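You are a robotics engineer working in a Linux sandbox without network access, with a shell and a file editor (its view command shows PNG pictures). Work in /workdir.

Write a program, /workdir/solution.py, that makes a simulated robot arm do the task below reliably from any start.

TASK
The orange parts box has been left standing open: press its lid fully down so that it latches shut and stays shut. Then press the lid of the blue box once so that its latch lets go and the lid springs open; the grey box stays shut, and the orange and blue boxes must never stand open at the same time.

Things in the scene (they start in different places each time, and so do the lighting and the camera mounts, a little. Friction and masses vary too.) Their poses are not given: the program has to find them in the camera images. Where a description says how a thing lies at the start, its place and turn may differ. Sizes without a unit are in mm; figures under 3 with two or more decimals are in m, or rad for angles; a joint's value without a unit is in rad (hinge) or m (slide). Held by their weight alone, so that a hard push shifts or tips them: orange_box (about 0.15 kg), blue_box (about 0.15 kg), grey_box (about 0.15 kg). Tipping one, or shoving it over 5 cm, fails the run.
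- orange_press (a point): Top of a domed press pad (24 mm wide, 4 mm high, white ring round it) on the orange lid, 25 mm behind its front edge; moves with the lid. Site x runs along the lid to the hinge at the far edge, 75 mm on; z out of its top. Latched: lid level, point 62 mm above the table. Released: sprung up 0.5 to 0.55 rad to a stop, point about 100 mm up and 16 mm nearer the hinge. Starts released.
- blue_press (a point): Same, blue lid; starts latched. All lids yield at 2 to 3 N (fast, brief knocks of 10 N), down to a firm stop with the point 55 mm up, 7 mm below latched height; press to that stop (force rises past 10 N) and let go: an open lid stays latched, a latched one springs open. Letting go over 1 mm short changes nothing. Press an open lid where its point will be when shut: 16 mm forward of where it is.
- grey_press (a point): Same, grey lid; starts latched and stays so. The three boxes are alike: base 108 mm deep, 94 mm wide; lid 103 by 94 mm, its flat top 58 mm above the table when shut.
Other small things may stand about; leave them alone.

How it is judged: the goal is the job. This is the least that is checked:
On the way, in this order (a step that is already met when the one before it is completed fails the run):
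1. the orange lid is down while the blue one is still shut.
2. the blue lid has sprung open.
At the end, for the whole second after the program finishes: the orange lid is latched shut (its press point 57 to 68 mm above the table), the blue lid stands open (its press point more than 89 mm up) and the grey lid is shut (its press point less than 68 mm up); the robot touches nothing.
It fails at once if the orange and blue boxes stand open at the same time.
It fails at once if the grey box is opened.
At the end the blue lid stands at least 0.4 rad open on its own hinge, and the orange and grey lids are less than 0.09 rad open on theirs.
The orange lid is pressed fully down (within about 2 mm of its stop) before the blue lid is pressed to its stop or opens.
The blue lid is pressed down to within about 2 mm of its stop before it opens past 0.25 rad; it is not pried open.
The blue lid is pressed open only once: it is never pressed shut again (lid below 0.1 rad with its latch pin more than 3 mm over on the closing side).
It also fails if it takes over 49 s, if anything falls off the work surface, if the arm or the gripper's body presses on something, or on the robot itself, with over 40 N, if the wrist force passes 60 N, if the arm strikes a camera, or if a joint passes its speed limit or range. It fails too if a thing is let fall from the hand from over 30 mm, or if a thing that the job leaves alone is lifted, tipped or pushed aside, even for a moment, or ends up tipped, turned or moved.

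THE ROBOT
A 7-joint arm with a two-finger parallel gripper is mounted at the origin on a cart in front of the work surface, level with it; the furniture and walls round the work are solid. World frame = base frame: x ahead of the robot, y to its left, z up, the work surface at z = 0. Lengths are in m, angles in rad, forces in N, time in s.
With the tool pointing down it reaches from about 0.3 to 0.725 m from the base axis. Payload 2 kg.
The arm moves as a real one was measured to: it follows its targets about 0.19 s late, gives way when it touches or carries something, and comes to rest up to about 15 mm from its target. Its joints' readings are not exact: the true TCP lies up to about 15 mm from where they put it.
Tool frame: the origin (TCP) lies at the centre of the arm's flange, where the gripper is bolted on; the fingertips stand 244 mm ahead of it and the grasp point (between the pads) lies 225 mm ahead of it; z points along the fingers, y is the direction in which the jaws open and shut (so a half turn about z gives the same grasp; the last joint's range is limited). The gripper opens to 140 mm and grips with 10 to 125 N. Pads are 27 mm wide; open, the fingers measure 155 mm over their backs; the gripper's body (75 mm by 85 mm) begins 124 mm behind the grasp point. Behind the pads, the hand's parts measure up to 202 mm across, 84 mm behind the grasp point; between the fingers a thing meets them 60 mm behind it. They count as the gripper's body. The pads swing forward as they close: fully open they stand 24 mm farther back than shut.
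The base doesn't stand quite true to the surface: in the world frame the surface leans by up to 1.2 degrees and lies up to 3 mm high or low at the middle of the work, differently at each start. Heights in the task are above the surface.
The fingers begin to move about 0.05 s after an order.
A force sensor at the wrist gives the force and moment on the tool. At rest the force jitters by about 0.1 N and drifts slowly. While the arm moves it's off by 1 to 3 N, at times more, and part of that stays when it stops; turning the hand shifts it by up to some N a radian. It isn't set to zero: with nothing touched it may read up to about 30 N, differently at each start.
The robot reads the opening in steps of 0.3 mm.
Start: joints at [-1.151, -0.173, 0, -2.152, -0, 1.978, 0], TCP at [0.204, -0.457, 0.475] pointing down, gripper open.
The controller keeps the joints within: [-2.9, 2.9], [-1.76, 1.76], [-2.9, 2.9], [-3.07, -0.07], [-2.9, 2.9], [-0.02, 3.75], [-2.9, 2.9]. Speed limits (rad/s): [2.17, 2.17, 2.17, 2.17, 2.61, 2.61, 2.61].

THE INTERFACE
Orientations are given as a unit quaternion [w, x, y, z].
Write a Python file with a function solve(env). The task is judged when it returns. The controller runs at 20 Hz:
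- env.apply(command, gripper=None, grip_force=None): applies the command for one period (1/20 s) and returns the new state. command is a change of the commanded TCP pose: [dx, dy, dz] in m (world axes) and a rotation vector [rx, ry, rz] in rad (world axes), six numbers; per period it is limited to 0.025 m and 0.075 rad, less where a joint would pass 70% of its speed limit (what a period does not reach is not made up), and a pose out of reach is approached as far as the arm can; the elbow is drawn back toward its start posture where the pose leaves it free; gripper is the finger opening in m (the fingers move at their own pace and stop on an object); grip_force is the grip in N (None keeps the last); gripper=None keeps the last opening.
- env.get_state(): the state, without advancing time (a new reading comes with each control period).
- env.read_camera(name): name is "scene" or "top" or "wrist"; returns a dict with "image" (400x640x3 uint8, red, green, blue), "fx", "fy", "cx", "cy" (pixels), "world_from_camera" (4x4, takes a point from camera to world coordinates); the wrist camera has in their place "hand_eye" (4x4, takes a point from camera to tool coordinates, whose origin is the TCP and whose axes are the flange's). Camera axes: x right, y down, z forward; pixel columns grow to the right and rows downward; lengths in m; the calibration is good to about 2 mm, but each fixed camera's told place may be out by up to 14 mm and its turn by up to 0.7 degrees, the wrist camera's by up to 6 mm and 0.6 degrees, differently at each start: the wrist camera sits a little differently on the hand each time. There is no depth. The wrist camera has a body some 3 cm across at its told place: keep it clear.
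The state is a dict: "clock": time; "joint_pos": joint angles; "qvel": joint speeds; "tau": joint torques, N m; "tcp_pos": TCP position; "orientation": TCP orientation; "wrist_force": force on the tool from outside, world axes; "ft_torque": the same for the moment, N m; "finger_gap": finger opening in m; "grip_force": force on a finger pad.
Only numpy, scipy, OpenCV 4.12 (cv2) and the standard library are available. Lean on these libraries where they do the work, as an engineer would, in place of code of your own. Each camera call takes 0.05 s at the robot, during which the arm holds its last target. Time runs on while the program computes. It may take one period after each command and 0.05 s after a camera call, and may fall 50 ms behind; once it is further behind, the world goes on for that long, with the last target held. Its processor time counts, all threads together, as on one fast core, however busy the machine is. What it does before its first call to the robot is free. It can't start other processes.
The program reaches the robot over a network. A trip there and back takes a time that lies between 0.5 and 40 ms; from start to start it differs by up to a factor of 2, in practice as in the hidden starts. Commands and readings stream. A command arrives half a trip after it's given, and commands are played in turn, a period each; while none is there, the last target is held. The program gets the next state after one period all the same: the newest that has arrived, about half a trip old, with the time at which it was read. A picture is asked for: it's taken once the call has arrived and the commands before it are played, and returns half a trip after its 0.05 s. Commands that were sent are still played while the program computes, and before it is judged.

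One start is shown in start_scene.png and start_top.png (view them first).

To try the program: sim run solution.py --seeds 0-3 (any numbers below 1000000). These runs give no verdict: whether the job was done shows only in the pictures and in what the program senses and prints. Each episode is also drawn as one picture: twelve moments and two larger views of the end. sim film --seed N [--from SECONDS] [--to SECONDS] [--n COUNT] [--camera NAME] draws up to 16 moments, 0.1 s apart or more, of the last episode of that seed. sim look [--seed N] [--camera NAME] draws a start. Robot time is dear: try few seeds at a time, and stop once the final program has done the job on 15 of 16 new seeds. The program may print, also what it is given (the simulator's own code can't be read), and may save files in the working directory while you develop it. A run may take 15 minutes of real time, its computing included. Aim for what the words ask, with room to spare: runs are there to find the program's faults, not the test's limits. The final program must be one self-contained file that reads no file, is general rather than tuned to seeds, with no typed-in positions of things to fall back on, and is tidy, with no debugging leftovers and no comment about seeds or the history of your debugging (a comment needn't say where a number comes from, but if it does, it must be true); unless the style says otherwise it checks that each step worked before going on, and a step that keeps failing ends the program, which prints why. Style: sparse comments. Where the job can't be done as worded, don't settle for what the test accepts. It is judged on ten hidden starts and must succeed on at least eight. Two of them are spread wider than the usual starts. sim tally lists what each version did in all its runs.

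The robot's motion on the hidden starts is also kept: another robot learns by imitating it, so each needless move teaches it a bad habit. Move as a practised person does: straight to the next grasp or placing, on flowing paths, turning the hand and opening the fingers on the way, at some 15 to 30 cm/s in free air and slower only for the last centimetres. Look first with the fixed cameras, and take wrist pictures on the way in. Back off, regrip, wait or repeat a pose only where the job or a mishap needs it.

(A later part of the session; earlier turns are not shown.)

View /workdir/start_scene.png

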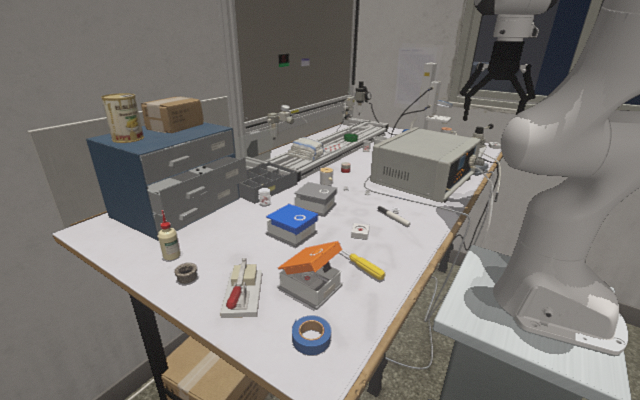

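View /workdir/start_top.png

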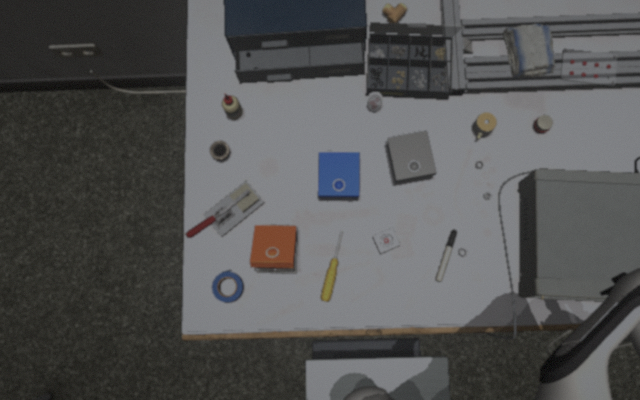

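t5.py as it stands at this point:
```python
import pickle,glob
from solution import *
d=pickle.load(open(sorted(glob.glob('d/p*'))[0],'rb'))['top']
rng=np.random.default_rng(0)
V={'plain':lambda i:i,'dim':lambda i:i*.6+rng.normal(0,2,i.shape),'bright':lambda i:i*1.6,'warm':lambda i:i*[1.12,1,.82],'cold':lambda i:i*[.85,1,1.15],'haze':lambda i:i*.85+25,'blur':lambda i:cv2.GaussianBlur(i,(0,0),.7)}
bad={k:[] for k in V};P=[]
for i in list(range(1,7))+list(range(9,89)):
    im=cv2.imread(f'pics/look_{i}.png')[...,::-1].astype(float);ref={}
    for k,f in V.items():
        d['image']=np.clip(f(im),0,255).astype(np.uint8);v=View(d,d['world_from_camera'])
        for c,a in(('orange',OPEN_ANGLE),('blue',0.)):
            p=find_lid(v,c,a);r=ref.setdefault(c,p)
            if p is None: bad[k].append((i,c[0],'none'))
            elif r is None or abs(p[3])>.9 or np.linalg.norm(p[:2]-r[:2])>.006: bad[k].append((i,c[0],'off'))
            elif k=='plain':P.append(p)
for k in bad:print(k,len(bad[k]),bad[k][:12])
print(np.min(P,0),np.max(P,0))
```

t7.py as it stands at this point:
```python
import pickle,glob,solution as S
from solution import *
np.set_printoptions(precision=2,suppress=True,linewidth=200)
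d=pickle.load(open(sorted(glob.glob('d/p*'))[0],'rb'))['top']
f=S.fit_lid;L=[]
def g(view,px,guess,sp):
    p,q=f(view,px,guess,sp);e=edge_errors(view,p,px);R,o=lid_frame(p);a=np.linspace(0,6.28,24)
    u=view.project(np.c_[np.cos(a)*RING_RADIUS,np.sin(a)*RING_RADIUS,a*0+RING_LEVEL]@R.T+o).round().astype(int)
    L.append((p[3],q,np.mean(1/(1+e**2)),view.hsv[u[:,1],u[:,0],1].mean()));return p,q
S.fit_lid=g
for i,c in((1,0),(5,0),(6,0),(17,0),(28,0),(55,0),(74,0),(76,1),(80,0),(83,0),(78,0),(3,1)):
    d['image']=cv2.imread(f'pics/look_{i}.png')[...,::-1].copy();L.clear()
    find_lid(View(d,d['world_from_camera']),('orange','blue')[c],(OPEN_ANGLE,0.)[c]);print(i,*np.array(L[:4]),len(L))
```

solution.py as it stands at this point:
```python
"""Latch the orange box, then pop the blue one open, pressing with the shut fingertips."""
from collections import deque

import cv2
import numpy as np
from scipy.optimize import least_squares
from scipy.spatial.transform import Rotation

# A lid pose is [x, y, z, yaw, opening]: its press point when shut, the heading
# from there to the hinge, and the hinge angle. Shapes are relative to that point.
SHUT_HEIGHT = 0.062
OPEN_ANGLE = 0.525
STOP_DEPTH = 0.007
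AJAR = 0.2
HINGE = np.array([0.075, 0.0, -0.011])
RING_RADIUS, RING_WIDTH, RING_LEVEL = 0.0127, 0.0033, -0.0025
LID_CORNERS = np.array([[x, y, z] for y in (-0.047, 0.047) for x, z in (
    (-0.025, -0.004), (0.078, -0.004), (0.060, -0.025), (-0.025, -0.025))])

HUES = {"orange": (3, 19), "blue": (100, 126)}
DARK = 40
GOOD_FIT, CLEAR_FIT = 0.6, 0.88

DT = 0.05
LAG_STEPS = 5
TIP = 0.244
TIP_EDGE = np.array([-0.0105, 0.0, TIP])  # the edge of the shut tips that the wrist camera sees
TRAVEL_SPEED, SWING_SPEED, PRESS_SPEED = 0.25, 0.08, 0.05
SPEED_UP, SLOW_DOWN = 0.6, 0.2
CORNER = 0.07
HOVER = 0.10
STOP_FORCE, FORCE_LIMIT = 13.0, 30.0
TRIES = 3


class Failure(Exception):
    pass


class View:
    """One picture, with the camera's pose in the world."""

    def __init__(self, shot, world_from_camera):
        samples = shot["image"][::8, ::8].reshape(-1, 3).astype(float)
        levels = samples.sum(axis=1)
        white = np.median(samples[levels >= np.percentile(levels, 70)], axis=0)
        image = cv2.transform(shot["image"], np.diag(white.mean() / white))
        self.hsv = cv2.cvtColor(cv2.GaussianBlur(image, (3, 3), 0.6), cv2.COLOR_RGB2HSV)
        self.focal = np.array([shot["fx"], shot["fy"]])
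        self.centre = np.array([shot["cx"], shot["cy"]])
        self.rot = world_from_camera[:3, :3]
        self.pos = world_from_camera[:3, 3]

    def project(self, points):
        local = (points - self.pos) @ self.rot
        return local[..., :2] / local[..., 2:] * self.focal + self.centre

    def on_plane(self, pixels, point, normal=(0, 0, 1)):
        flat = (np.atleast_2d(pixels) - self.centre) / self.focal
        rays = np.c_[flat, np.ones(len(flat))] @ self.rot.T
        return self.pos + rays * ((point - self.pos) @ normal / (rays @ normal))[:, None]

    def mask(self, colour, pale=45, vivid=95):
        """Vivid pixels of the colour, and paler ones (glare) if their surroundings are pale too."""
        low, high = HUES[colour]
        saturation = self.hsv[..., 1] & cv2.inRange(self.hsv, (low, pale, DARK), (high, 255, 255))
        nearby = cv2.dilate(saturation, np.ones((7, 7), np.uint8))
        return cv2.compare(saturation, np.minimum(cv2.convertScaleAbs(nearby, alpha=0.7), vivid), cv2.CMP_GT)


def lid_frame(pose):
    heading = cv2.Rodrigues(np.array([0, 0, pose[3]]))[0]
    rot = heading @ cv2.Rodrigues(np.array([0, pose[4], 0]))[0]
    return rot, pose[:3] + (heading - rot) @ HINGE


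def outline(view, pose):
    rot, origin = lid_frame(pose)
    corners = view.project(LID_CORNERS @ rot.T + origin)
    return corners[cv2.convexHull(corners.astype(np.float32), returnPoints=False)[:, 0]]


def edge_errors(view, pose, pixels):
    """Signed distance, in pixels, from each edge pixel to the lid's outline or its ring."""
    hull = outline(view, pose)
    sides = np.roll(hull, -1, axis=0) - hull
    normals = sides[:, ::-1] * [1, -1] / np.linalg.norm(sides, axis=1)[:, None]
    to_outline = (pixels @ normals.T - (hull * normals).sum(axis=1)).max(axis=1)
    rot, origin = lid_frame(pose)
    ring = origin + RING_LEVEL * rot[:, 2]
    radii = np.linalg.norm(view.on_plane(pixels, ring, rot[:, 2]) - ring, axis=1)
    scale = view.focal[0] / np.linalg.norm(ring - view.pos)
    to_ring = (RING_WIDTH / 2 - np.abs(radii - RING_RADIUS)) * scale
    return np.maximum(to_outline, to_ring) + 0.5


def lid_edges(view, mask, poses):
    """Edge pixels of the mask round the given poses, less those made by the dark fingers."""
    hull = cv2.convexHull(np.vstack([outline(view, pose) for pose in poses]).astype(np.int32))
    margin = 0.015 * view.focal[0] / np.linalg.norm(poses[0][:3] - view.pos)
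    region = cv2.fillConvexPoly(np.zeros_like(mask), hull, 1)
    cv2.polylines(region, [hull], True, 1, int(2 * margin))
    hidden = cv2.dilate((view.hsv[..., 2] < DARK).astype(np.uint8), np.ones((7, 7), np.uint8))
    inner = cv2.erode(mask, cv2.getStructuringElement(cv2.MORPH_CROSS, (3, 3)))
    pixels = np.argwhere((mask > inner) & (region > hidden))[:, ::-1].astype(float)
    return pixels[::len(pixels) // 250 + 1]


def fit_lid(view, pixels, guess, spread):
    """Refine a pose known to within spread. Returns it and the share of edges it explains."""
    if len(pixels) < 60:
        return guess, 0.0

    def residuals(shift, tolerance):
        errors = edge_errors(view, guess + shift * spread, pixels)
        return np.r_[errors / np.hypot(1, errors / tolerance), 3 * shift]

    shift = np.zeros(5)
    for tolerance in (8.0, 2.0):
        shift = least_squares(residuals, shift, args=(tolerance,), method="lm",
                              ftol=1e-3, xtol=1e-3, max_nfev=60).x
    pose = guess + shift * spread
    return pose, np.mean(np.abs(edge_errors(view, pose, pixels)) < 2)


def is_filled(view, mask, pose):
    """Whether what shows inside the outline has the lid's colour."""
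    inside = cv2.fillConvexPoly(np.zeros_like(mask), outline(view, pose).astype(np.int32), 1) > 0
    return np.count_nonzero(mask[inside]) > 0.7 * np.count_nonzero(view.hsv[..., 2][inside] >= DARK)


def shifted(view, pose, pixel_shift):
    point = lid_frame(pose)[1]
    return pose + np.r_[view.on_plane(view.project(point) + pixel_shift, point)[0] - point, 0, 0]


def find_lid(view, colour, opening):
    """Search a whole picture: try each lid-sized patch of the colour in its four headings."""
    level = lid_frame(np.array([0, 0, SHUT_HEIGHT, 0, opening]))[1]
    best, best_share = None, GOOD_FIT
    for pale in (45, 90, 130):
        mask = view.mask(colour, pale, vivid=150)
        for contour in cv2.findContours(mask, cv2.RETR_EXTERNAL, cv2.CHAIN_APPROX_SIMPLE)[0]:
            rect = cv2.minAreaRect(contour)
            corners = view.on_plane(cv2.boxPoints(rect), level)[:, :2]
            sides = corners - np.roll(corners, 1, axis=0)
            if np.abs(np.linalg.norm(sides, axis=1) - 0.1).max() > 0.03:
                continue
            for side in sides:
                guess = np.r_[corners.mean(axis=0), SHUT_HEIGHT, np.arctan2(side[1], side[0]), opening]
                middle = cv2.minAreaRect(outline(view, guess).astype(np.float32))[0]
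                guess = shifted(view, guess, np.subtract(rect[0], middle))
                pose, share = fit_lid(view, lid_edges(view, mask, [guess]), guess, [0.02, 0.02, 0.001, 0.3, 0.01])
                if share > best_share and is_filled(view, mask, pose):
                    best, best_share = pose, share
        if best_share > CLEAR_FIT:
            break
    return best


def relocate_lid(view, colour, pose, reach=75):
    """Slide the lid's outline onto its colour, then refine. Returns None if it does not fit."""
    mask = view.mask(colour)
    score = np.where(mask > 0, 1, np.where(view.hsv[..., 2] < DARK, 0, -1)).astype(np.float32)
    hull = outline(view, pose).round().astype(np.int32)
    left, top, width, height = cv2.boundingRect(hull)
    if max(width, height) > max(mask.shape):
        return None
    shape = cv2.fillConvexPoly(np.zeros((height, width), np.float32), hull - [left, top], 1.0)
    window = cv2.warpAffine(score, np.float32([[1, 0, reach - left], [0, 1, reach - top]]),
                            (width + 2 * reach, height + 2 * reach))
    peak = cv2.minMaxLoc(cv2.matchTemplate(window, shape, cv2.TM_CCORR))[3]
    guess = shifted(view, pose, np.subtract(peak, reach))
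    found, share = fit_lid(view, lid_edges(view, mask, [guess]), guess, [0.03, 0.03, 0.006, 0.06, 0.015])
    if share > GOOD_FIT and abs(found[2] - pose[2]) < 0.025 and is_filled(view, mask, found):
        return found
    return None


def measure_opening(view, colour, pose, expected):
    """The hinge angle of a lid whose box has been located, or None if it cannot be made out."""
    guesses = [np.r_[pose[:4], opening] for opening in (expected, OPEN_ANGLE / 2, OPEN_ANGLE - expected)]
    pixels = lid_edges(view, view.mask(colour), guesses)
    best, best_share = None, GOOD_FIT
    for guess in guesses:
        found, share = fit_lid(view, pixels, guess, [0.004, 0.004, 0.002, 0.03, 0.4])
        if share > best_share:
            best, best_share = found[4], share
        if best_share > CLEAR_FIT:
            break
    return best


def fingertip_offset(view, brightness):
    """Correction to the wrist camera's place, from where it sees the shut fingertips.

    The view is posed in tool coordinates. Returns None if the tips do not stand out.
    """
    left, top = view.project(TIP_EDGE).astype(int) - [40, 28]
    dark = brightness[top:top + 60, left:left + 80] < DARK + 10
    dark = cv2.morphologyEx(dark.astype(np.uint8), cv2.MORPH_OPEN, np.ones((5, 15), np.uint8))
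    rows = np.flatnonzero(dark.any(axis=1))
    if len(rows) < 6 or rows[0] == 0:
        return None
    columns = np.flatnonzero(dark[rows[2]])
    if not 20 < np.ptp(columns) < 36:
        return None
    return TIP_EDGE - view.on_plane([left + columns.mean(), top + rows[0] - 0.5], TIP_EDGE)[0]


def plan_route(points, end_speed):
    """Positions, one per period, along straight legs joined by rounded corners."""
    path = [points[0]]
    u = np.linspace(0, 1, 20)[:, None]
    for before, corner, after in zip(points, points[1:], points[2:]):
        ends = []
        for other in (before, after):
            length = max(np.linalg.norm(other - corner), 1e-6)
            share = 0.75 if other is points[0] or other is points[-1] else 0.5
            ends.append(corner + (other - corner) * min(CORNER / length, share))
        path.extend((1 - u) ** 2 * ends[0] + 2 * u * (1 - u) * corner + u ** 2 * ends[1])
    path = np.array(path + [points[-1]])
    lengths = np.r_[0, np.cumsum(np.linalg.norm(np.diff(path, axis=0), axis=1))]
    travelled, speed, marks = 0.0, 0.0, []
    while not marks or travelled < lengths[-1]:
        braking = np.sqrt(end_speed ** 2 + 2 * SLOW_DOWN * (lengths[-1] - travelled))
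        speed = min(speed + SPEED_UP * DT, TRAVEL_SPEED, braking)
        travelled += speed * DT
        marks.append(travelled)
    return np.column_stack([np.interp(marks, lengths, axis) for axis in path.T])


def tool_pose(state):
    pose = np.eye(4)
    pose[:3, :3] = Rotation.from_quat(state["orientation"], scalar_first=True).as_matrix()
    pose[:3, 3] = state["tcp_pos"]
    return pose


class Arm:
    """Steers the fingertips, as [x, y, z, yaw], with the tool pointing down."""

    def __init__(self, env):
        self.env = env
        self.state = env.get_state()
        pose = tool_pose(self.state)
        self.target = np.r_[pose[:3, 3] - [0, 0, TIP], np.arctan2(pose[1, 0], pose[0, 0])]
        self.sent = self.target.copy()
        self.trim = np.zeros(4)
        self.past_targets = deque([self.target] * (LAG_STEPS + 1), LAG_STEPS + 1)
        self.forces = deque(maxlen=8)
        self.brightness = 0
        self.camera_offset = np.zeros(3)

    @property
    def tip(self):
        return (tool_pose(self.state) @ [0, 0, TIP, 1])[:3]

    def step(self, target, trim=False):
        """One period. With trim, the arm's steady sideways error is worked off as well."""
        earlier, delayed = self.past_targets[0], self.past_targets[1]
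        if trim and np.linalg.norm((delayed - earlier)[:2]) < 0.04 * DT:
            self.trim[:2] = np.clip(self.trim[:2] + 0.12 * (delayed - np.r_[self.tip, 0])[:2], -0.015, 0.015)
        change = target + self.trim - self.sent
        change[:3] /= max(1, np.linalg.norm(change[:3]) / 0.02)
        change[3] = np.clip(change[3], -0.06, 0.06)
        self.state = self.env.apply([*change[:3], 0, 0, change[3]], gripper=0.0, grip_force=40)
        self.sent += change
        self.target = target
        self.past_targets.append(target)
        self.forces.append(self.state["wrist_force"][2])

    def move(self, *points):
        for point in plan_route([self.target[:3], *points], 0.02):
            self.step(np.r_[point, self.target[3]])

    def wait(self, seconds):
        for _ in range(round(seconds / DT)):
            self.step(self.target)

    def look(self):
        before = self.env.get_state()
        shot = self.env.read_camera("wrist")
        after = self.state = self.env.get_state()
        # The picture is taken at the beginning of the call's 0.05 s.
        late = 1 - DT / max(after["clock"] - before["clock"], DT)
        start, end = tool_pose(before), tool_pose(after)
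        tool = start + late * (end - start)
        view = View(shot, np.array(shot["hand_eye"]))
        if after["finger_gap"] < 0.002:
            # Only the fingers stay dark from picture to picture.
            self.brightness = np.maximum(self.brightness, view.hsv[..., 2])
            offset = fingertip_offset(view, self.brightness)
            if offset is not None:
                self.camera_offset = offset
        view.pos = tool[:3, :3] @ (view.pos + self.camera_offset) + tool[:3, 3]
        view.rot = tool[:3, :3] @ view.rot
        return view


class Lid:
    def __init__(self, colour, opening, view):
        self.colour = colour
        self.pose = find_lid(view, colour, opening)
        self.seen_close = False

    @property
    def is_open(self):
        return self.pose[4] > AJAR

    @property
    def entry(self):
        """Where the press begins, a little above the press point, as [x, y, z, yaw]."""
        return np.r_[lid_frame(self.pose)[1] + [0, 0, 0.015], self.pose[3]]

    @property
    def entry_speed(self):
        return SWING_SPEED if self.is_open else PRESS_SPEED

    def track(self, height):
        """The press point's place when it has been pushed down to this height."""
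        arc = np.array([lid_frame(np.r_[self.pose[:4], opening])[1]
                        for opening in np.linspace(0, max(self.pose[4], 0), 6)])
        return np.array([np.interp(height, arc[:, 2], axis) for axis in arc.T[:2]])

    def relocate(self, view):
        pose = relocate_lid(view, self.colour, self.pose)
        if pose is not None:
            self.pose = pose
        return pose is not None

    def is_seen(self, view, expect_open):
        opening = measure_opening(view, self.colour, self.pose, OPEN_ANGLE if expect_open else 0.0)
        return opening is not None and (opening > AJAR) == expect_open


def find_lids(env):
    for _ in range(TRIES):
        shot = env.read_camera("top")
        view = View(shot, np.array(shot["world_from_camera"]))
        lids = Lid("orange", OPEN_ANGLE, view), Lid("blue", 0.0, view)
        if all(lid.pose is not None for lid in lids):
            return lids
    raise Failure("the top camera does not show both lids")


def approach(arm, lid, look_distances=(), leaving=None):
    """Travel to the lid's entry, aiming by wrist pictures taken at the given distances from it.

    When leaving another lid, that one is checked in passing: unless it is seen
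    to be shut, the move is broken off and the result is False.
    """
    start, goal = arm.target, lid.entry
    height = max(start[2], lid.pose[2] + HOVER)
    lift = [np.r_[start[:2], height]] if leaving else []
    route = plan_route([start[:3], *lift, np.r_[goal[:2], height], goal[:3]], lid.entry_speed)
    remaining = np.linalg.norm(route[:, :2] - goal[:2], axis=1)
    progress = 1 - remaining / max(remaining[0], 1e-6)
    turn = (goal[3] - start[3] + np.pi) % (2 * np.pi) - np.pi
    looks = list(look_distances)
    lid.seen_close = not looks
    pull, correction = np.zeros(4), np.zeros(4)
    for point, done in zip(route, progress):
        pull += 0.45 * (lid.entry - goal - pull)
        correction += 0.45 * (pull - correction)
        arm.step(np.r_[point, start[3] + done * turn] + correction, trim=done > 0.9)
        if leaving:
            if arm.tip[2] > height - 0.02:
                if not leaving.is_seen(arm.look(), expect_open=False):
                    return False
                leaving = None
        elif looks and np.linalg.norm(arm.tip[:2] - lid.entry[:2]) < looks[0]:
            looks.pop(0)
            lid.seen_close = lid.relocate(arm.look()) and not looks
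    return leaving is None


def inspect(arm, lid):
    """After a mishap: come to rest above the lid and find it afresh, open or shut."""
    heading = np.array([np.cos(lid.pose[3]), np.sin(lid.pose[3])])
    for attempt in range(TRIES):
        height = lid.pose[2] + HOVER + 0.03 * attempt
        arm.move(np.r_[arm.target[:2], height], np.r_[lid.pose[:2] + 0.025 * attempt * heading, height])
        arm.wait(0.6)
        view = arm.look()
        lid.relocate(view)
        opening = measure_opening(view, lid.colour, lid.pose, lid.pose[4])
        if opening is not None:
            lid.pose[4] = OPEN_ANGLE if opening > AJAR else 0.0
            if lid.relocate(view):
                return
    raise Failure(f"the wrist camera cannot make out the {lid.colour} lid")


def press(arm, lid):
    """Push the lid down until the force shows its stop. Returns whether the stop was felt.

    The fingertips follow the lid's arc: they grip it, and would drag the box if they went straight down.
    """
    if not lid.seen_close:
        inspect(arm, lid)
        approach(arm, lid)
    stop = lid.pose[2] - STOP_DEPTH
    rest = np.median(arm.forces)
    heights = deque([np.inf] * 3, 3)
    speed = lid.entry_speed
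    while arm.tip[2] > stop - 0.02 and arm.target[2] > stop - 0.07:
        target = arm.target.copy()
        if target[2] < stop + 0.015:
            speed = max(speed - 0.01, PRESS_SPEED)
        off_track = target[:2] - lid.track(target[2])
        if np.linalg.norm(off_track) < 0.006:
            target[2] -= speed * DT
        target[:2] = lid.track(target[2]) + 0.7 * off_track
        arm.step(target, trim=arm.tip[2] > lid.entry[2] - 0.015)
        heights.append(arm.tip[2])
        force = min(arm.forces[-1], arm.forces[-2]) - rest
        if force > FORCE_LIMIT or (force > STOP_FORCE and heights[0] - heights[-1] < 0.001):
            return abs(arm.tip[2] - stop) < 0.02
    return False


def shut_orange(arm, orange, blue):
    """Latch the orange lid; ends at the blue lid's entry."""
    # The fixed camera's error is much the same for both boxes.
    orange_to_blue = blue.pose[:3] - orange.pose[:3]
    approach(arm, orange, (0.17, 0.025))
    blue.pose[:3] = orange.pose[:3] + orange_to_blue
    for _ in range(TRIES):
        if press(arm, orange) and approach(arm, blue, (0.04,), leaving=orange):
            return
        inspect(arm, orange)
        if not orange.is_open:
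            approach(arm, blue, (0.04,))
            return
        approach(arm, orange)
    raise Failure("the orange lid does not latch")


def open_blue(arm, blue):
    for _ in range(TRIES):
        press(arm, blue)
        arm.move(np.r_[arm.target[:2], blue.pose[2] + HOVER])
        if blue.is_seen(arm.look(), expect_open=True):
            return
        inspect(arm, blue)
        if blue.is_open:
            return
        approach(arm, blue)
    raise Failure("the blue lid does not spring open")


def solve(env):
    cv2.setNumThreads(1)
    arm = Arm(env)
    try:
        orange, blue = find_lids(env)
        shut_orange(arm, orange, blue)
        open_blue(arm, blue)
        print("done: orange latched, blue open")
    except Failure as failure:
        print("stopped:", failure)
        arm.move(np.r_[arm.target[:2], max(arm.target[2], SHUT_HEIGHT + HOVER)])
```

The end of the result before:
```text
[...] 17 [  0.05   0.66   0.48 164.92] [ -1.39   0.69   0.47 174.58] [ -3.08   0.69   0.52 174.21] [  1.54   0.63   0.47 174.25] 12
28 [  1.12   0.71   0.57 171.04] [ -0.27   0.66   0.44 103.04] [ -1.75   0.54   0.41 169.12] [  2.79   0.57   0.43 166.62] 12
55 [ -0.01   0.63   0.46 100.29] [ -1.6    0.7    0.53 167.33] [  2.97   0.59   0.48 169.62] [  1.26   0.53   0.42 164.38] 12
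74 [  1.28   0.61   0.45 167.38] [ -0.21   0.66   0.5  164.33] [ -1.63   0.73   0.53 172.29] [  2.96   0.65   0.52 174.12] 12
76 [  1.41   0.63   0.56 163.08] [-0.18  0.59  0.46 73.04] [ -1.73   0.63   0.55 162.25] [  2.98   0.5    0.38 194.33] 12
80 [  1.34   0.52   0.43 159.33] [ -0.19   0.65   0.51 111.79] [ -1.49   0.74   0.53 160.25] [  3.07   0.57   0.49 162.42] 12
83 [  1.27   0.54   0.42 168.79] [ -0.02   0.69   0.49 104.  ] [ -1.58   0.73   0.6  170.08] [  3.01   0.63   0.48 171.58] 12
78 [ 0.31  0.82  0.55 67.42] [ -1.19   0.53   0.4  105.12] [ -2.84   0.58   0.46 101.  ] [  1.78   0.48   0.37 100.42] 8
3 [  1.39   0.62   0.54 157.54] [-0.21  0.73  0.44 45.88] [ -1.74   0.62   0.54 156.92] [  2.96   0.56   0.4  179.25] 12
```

```bash
cd /workdir; python3 - <<'E'
import pickle,glob
from solution import *
import v1
d=pickle.load(open(sorted(glob.glob('d/p*'))[0],'rb'))['top']
rows=[]
for i,c in((5,0),(6,0),(17,0),(76,1),(74,0),(3,1)):
    d['image']=im=cv2.imread(f'pics/look_{i}.png')[...,::-1].copy();col=('orange','blue')[c]
    v=View(d,d['world_from_camera']);p=v1.find_lid(v1.View(d,d['world_from_camera']),col,(OPEN_ANGLE,0.)[c]);o=outline(v,p);x,y=o.mean(0).astype(int)-35
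    r=[]
    for a in(im,cv2.cvtColor(v.mask(col,45,150),cv2.COLOR_GRAY2RGB),cv2.cvtColor(v.hsv[...,1],cv2.COLOR_GRAY2RGB)):
        a=cv2.resize(a[y:y+70,x:x+70],None,fx=4,fy=4,interpolation=cv2.INTER_NEAREST);cv2.polylines(a,[((o-[x,y]+.5)*4).astype(np.int32)],True,(0,255,0));r.append(a)
    rows.append(np.vstack(r))
cv2.imwrite('m.png',np.hstack(rows)[...,::-1])
E
```

View /workdir/m.png

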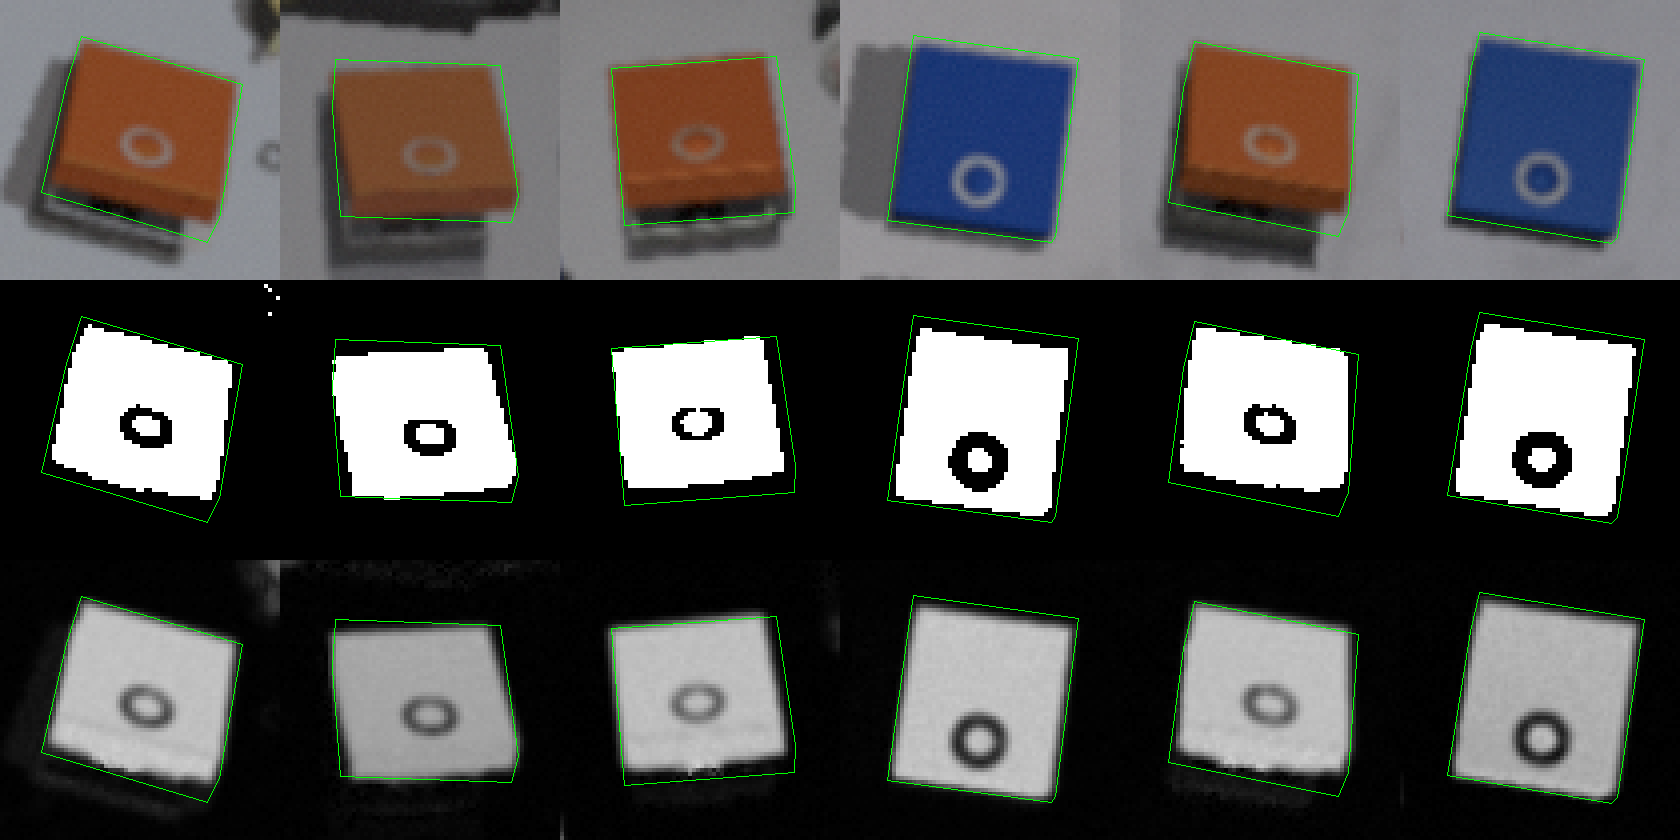

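```bash
cd /workdir; python3 - <<'E'
s=open('solution.py').read()
a=s.index("def find_lid(");b=s.index("def relocate_lid")
s=s[:a]+'''def ring_contrast(view, pose):
    """How much paler the picture is along the ring than just outside it, from 0 to 1."""
    rot, origin = lid_frame(pose)
    angles = np.linspace(0, 2 * np.pi, 24, endpoint=False)
    circle = np.c_[np.cos(angles), np.sin(angles)] @ rot[:, :2].T
    pixels = view.project(origin + RING_LEVEL * rot[:, 2] + np.array([RING_RADIUS * circle, 0.02 * circle]))
    ring, outside = cv2.remap(view.hsv, pixels.astype(np.float32), None, cv2.INTER_LINEAR)[..., 1].mean(axis=1)
    return 1 - ring / max(outside, 1)


def find_lid(view, colour, opening):
    """Search a whole picture: try each lid-sized patch of the colour in its four headings."""
    level = lid_frame(np.array([0, 0, SHUT_HEIGHT, 0, opening]))[1]
    for pale in (45, 90, 130):
        mask = view.mask(colour, pale, vivid=150)
        found = []
        for contour in cv2.findContours(mask, cv2.RETR_EXTERNAL, cv2.CHAIN_APPROX_SIMPLE)[0]:
            rect = cv2.minAreaRect(contour)
            corners = view.on_plane(cv2.boxPoints(rect), level)[:, :2]
            sides = corners - np.roll(corners, 1, axis=0)
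            if np.abs(np.linalg.norm(sides, axis=1) - 0.1).max() > 0.03:
                continue
            for side in sides:
                guess = np.r_[corners.mean(axis=0), SHUT_HEIGHT, np.arctan2(side[1], side[0]), opening]
                middle = cv2.minAreaRect(outline(view, guess).astype(np.float32))[0]
                guess = shifted(view, guess, np.subtract(rect[0], middle))
                # The height is left loose here, to take up the blur of the edges.
                pose, share = fit_lid(view, lid_edges(view, mask, [guess]), guess, [0.05, 0.05, 0.1, 0.3, 0.01])
                contrast = ring_contrast(view, pose)
                if share > GOOD_FIT and contrast > 0.12 and is_filled(view, mask, pose):
                    found.append((share + contrast, pose))
        if found:
            pose = max(found, key=lambda item: item[0])[1]
            return np.r_[view.on_plane(view.project(pose[:3]), [0, 0, SHUT_HEIGHT])[0], pose[3:]]
    return None


'''+s[b:]
open('solution.py','w').write(s)
E
sed -i 's/view.hsv\[u\[:,1\],u\[:,0\],1\].mean()/ring_contrast(view,p)/' t7.py; python3 t7.py; time python3 t5.py
python3 - <<'E'
import pickle,glob,time,v1
from solution import *
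np.set_printoptions(precision=1,suppress=True,linewidth=200)
for f in sorted(glob.glob('d/r*')):
    c=pickle.load(open(f,'rb'))['pics'][0][3];t=time.time();v=View(c,c['world_from_camera'])
    r=[find_lid(v,k,a) for k,a in(('orange',OPEN_ANGLE),('blue',0.))];t=time.time()-t
    print(round(t,2),*[(p-v1.find_lid(v1.View(c,c['world_from_camera']),k,a))*1e3 for p,(k,a) in zip(r,(('orange',OPEN_ANGLE),('blue',0.)))])
E
```

```text
1 [1.17 0.79 0.57 0.05] [-0.38  0.99  0.78  0.42] [-1.87  0.79  0.6   0.06] [2.82 0.67 0.5  0.  ] 4
5 [1.34 0.71 0.54 0.04] [-0.28  0.95  0.72  0.4 ] [-1.73  0.72  0.57  0.06] [2.9  0.69 0.52 0.02] 4
6 [0.05 0.98 0.79 0.41] [-1.38  0.73  0.61  0.04] [-2.94  0.6   0.43  0.02] [1.68 0.69 0.48 0.03] 4
17 [0.09 1.   0.74 0.31] [-1.41  0.8   0.58  0.04] [-3.04  0.81  0.64  0.02] [1.56 0.69 0.48 0.04] 4
28 [1.12 0.72 0.6  0.05] [-0.35  0.95  0.77  0.38] [-1.88  0.69  0.47  0.04] [2.64 0.6  0.43 0.04] 4
55 [-0.16  0.94  0.77  0.44] [-1.62  0.73  0.63  0.08] [3.06 0.68 0.48 0.04] [1.47 0.69 0.53 0.03] 4
74 [1.28 0.66 0.49 0.04] [-0.17  0.95  0.71  0.35] [-1.64  0.77  0.64  0.05] [3.   0.72 0.55 0.03] 4
76 [ 1.41  0.6   0.55 -0.1 ] [-0.16  0.97  0.75  0.7 ] [-1.73  0.6   0.54 -0.11] [2.98 0.73 0.64 0.  ] 4
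80 [1.56 0.68 0.51 0.02] [-0.07  1.    0.81  0.33] [-1.5   0.75  0.61  0.03] [3.16 0.67 0.46 0.01] 4
83 [1.5  0.69 0.54 0.05] [-0.13  0.94  0.73  0.42] [-1.59  0.72  0.61  0.06] [3.06 0.68 0.48 0.05] 4
78 [0.32 1.   0.78 0.35] [-1.2   0.81  0.63  0.06] [-2.81  0.64  0.52  0.01] [1.85 0.82 0.61 0.06] 4
3 [ 1.4   0.59  0.54 -0.11] [-0.18  1.    0.77  0.75] [-1.75  0.59  0.54 -0.11] [ 2.96  0.72  0.62 -0.  ] 4
plain 0 []
dim 1 [(56, 'o', 'none')]
bright 0 []
warm 0 []
cold 0 []
haze 0 []
blur 0 []
[ 3.63405091e-01 -1.71414589e-01  6.20000000e-02 -6.58805651e-01
 -3.31455385e-04] [0.64613644 0.34275125 0.062      0.63884927 0.53004543]
0.1 [  1.1  -0.2   0.1 -13.5  -1.5] [  0.8  -0.4   0.2 -12.3   0.9]
0.12 [ 0.8  0.1  0.1 -9.9 -2.5] [ 0.9 -0.   0.1 -1.3  0.1]
0.11 [ 1.  -0.4  0.1  4.5 -2.7] [ 0.6  0.5  0.1 -1.5  1.6]
0.12 [ 0.9 -0.4  0.1 -0.8 -2.7] [ 0.6 -0.2  0.1 -4.   0.4]
0.11 [ 1.   0.3  0.1  0.9 -2. ] [ 0.4 -0.2  0.1 -3.8  1.1]
0.13 [  1.8   0.6   0.1 -10.2  -2.6] [0.7 0.2 0.1 9.3 0.1]
0.1 [ 1.2  0.3  0.1 -3.  -2.9] [ 0.5 -0.2  0.2  8.9 -0.1]
0.11 [ 2.  -0.8  0.1  5.5 -2.1] [ 0.9 -0.3  0.1 10.3  0.1]
0.1 [ 1.7  0.5  0.1 16.8 -2.4] [ 0.8 -0.1  0.1  2.6  0.1]
0.12 [-0.4 -1.8  0.1 61.6 -1.4] [0.6 0.  0.2 5.1 0.5]
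0.12 [-0.4 -1.8  0.1 61.6 -1.4] [0.6 0.  0.2 5.1 0.5]
0.11 [  1.1  -0.2   0.1 -13.5  -1.5] [  0.8  -0.4   0.2 -12.3   0.9]

real	1m8.089s
user	1m8.798s
sys	0m1.333s
```

```bash
cd /workdir; cat solution.py wrap.py > dev.py; sim run dev.py --seeds 79; sim run solution.py --seeds 1000-1007
```

```text
seed 79: ran (10.73 s, 0.08 s of it while the program computed)
  peaks (forces smoothed over 0.04 s; joint_speed as a share of its limit): {'wrist_N': 18.15, 'joint_speed': 0.35}
  printed:
    find orange [501.  120.5  62.  354.7 526.5] [(0.81, 0.52)] 55 ms
    find blue [637.2 213.7  62.  -26.3   0. ] [(0.72, 0.0)] 51 ms
    reloc orange [523.4 100.6  57.  342.5 536.7] [(1.0, 0.54)] 19 ms
    reloc orange [522.4 104.8  57.2 343.  541.6] [(1.0, 0.54)] 11 ms
    PRESS orange True t 5.0167 tip-stop [ 1.  -0.   4.3] trim [ 2.1 -1.4  0.   0. ]
    opening orange 6.8362679085126725 [(1.0, 0.01)] 8 ms [ 5.7  2.   2.  22. ]
    reloc blue [661.3 199.3  57.2 -39.5  -5.3] [(1.0, -0.01)] 16 ms
    PRESS blue True t 8.05 tip-stop [-1.2 -1.6  4.6] trim [9.8 2.3 0.  0. ]
    opening blue 541.5717098324512 [(0.98, 0.54)] 8 ms [  5.7   1.4   2.3 -18.3]
    done: orange latched, blue open
    tips [-0.9 -0.2  0. ] [-1.4 -0.2  0. ] [-1.4 -0.5  0. ] [-1.4 -0.5  0. ] [-1.4 -0.5  0. ] end 9.3167
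seed 79 drawn, picture: /workdir/pics/film_16_79.png
1 run
seed 1000: ran (10.03 s, 0.06 s of it while the program computed)
  peaks (forces smoothed over 0.04 s; joint_speed as a share of its limit): {'wrist_N': 20.08, 'joint_speed': 0.22}
  printed:
    done: orange latched, blue open
seed 1001: ran (10.7 s, 0.05 s of it while the program computed)
  peaks (forces smoothed over 0.04 s; joint_speed as a share of its limit): {'wrist_N': 18.85, 'joint_speed': 0.27}
  printed:
    done: orange latched, blue open
seed 1002: ran (11.56 s, 0.07 s of it while the program computed)
  peaks (forces smoothed over 0.04 s; joint_speed as a share of its limit): {'wrist_N': 17.62, 'joint_speed': 0.28}
  printed:
    done: orange latched, blue open
seed 1003: ran (11.3 s, 0.09 s of it while the program computed)
  peaks (forces smoothed over 0.04 s; joint_speed as a share of its limit): {'wrist_N': 19.94, 'joint_speed': 0.36}
  printed:
    done: orange latched, blue open
seed 1004: ran (10.82 s, 0.06 s of it while the program computed)
  peaks (forces smoothed over 0.04 s; joint_speed as a share of its limit): {'wrist_N': 20.91, 'joint_speed': 0.32}
  printed:
    done: orange latched, blue open
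seed 1005: ran (9.88 s, 0.07 s of it while the program computed)
  peaks (forces smoothed over 0.04 s; joint_speed as a share of its limit): {'wrist_N': 18.86, 'joint_speed': 0.25}
  printed:
    done: orange latched, blue open
seed 1006: ran (10.77 s, 0.06 s of it while the program computed)
  peaks (forces smoothed over 0.04 s; joint_speed as a share of its limit): {'wrist_N': 19.79, 'joint_speed': 0.3}
  printed:
    done: orange latched, blue open
seed 1007: ran (10.12 s, 0.06 s of it while the program computed)
  peaks (forces smoothed over 0.04 s; joint_speed as a share of its limit): {'wrist_N': 20.31, 'joint_speed': 0.25}
  printed:
    done: orange latched, blue open
seed 1000 drawn, picture: /workdir/pics/film_24_1000.png
seed 1001 drawn, picture: /workdir/pics/film_24_1001.png
seed 1002 drawn, picture: /workdir/pics/film_24_1002.png
seed 1003 drawn, picture: /workdir/pics/film_24_1003.png
seed 1004 drawn, picture: /workdir/pics/film_24_1004.png
seed 1005 drawn, picture: /workdir/pics/film_24_1005.png
seed 1006 drawn, picture: /workdir/pics/film_24_1006.png
seed 1007 drawn, picture: /workdir/pics/film_24_1007.png
8 run
```

```bash
cd /workdir; cat > t8.py <<'E'
import pickle,glob,solution as S
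from solution import *
np.set_printoptions(precision=2,suppress=True,linewidth=200)
d=pickle.load(open(sorted(glob.glob('d/p*'))[0],'rb'))['top']
f=S.fit_lid;L=[]
def g(view,px,guess,sp):
    p,q=f(view,px,guess,sp);L.append((q,ring_contrast(view,p),p[3]));return p,q
S.fit_lid=g
R={0:[],1:[]}
for i in list(range(1,7))+list(range(9,89)):
  for c in(0,1):
    d['image']=cv2.imread(f'pics/look_{i}.png')[...,::-1].copy();L.clear()
    find_lid(View(d,d['world_from_camera']),('orange','blue')[c],(OPEN_ANGLE,0.)[c]);R[c].append(max(L,key=lambda x:x[0]+x[1])[:2])
for c in R:print(np.percentile(R[c],[0,5,50],axis=0).T)
c=pickle.load(open(sorted(glob.glob('d/r*'))[-1],'rb'))['pics'][0][3];L.clear();find_lid(View(c,c['world_from_camera']),'blue',0.);print(np.array(L))
E
python3 t8.py
cat > ends.py <<'E'
import cv2,glob,sys,numpy as np
r=[]
for s in range(int(sys.argv[1]),int(sys.argv[1])+8):
    im=cv2.imread(glob.glob(f'pics/film_*_{s}.png')[0])
    r.append(np.hstack([cv2.resize(im[y+60:y+200,x+40:x+250],None,fx=2.2,fy=2.2,interpolation=cv2.INTER_CUBIC) for y,x in((0,0),(450,900))]))
cv2.imwrite('m.png',np.vstack([np.hstack(r[i:i+2]) for i in range(0,8,2)]))
E
python3 ends.py 1000
```

View /workdir/m.png

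```text
[[0.89 0.93 0.98]
 [0.31 0.34 0.4 ]]
[[0.93 0.98 1.  ]
 [0.5  0.53 0.63]]
[[ 0.59 -0.09  1.55]
 [ 0.95  0.61 -0.03]
 [ 0.59 -0.1  -1.59]
 [ 0.72  0.    3.12]]
```

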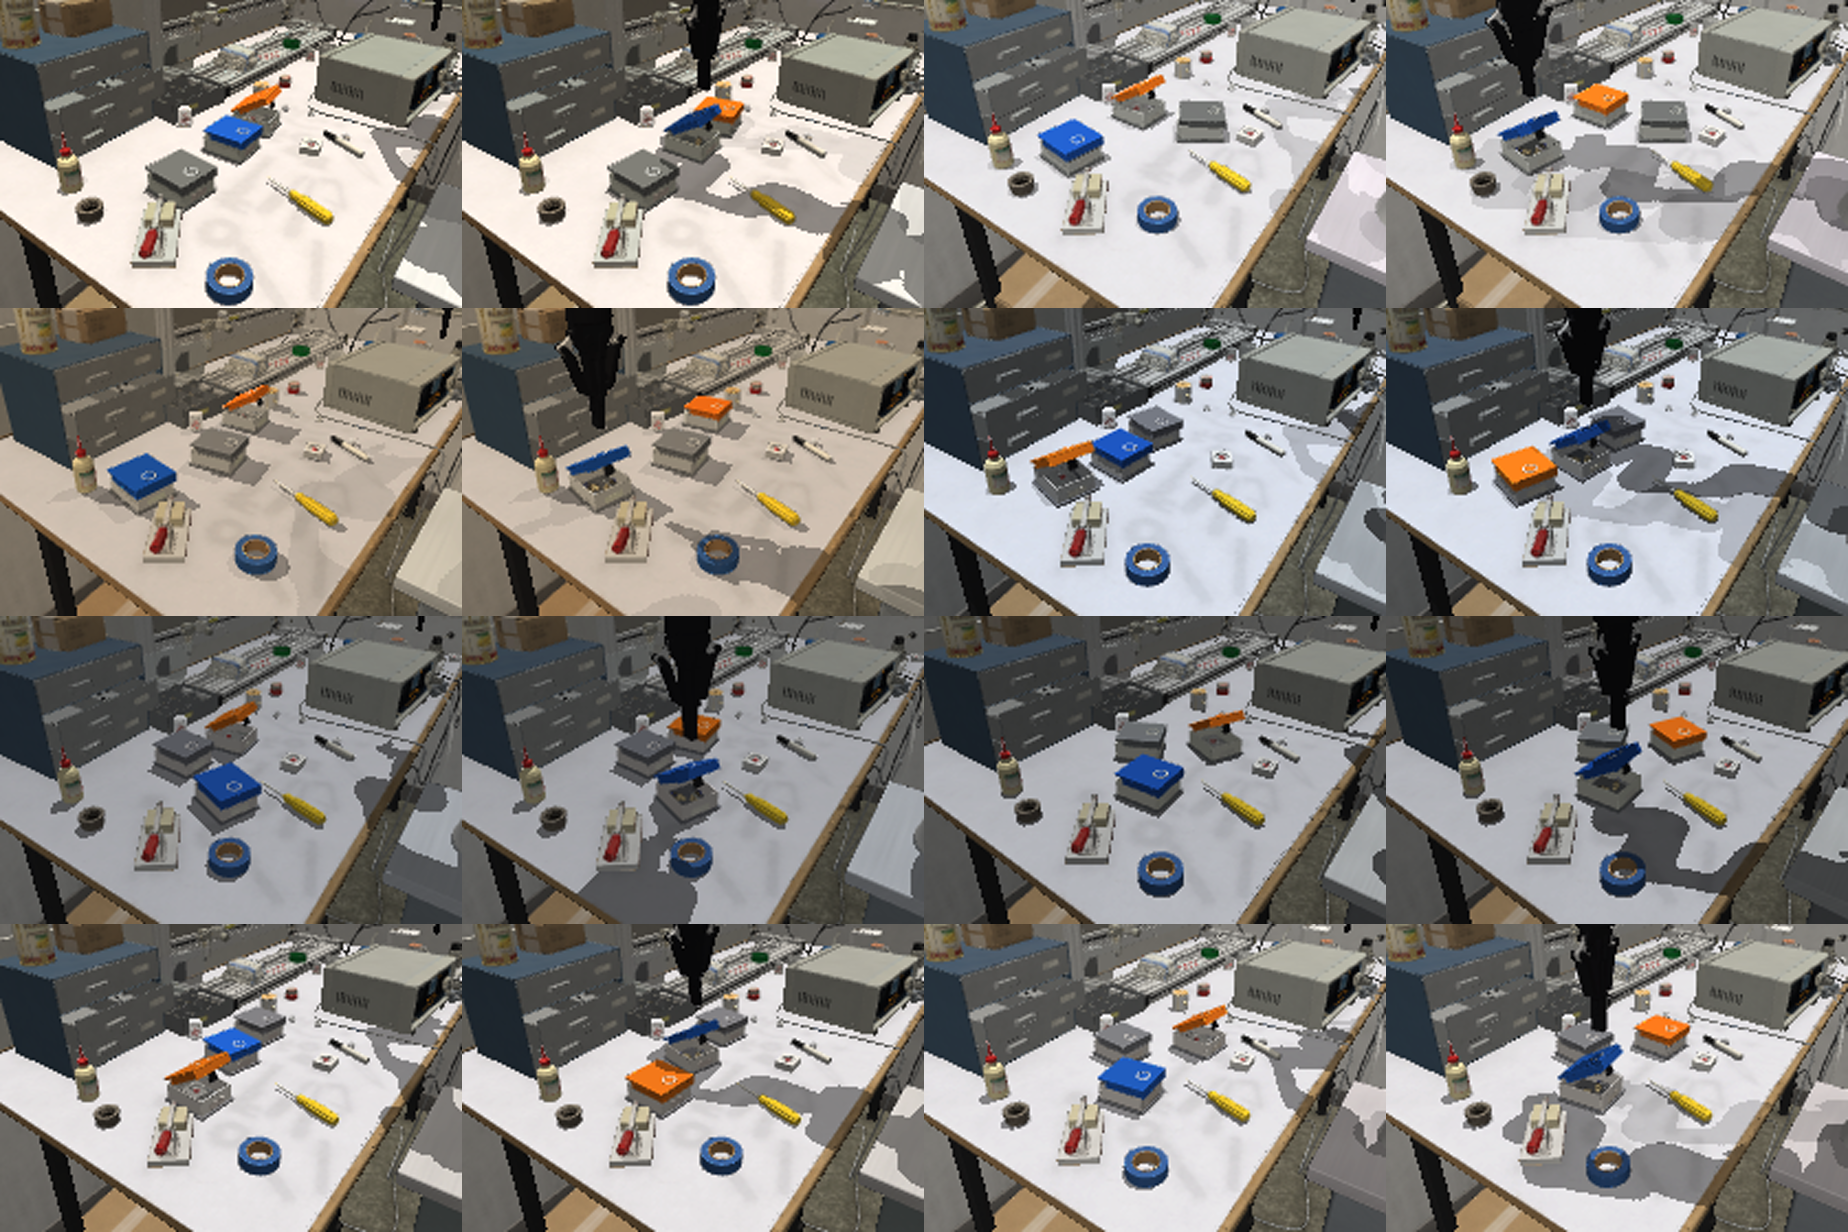

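```bash
cd /workdir; sim run solution.py --seeds 1008-1015 | grep -v -e drawn -e printed; python3 ends.py 1008; sim tally
```

View /workdir/m.png

```text
seed 1008: ran (11.81 s, 0.1 s of it while the program computed)
  peaks (forces smoothed over 0.04 s; joint_speed as a share of its limit): {'wrist_N': 18.83, 'joint_speed': 0.26}
    done: orange latched, blue open
seed 1009: ran (10.48 s, 0.06 s of it while the program computed)
  peaks (forces smoothed over 0.04 s; joint_speed as a share of its limit): {'wrist_N': 20.74, 'joint_speed': 0.26}
    done: orange latched, blue open
seed 1010: ran (10.42 s, 0.06 s of it while the program computed)
  peaks (forces smoothed over 0.04 s; joint_speed as a share of its limit): {'wrist_N': 20.78, 'joint_speed': 0.29}
    done: orange latched, blue open
seed 1011: ran (11.66 s, 0.1 s of it while the program computed)
  peaks (forces smoothed over 0.04 s; joint_speed as a share of its limit): {'wrist_N': 16.85, 'joint_speed': 0.23}
    done: orange latched, blue open
seed 1012: ran (11.04 s, 0.09 s of it while the program computed)
  peaks (forces smoothed over 0.04 s; joint_speed as a share of its limit): {'wrist_N': 19.05, 'joint_speed': 0.24}
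    done: orange latched, blue open
seed 1013: ran (10.09 s, 0.06 s of it while the program computed)
  peaks (forces smoothed over 0.04 s; joint_speed as a share of its limit): {'wrist_N': 19.9, 'joint_speed': 0.33}
    done: orange latched, blue open
seed 1014: ran (11.73 s, 0.06 s of it while the program computed)
  peaks (forces smoothed over 0.04 s; joint_speed as a share of its limit): {'wrist_N': 19.99, 'joint_speed': 0.44}
    done: orange latched, blue open
seed 1015: ran (10.82 s, 0.07 s of it while the program computed)
  peaks (forces smoothed over 0.04 s; joint_speed as a share of its limit): {'wrist_N': 20.4, 'joint_speed': 0.33}
    done: orange latched, blue open
8 run
version 1, probe.py: 2 runs, on seeds 1-2; peak wrist force 0 N, highest fall 0 mm, largest shift of a thing to be left alone 0 mm
version 2, probe2.py: 1 runs, on seeds 1; peak wrist force 16 N, highest fall 0 mm, largest shift of a thing to be left alone 0 mm
version 3, dev.py: 2 runs, on seeds 1-2; peak wrist force 20 N, highest fall 0 mm, largest shift of a thing to be left alone 0 mm
version 4, dev.py: 4 runs, on seeds 13-14,20,23; peak wrist force 22 N, highest fall 0 mm, largest shift of a thing to be left alone 0 mm
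version 5, dev.py: 4 runs, on seeds 11,100-102; peak wrist force 20 N, highest fall 0 mm, largest shift of a thing to be left alone 0 mm
version 6, f1.py: 1 runs, on seeds 100; peak wrist force 20 N, highest fall 0 mm, largest shift of a thing to be left alone 0 mm
version 7, f2.py: 1 runs, on seeds 1; peak wrist force 20 N, highest fall 0 mm, largest shift of a thing to be left alone 0 mm
version 8, dev.py: 1 runs, on seeds 79; peak wrist force 18 N, highest fall 0 mm, largest shift of a thing to be left alone 0 mm
version 9, solution.py as it stands: 16 runs, on seeds 1000-1015; peak wrist force 21 N, highest fall 0 mm, largest shift of a thing to be left alone 0 mm
```

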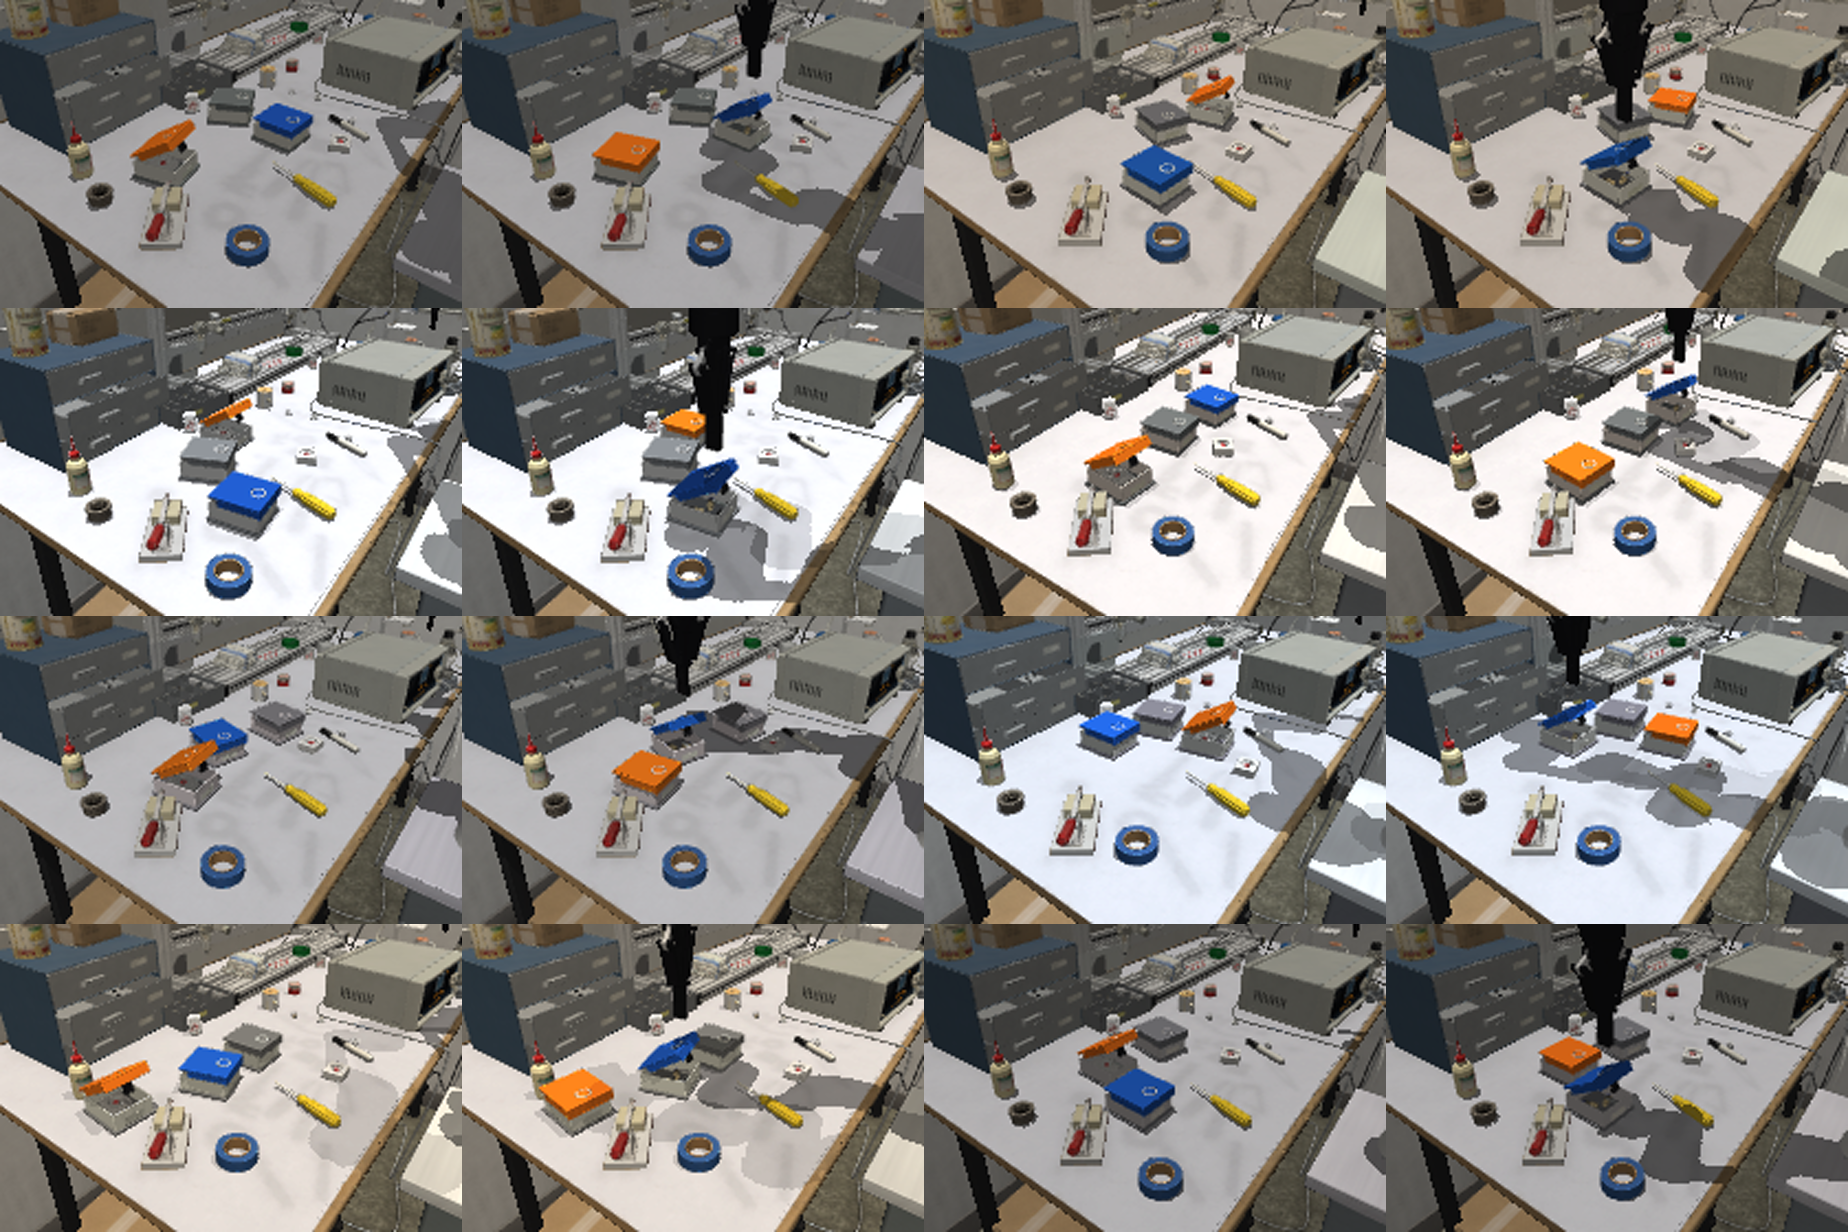

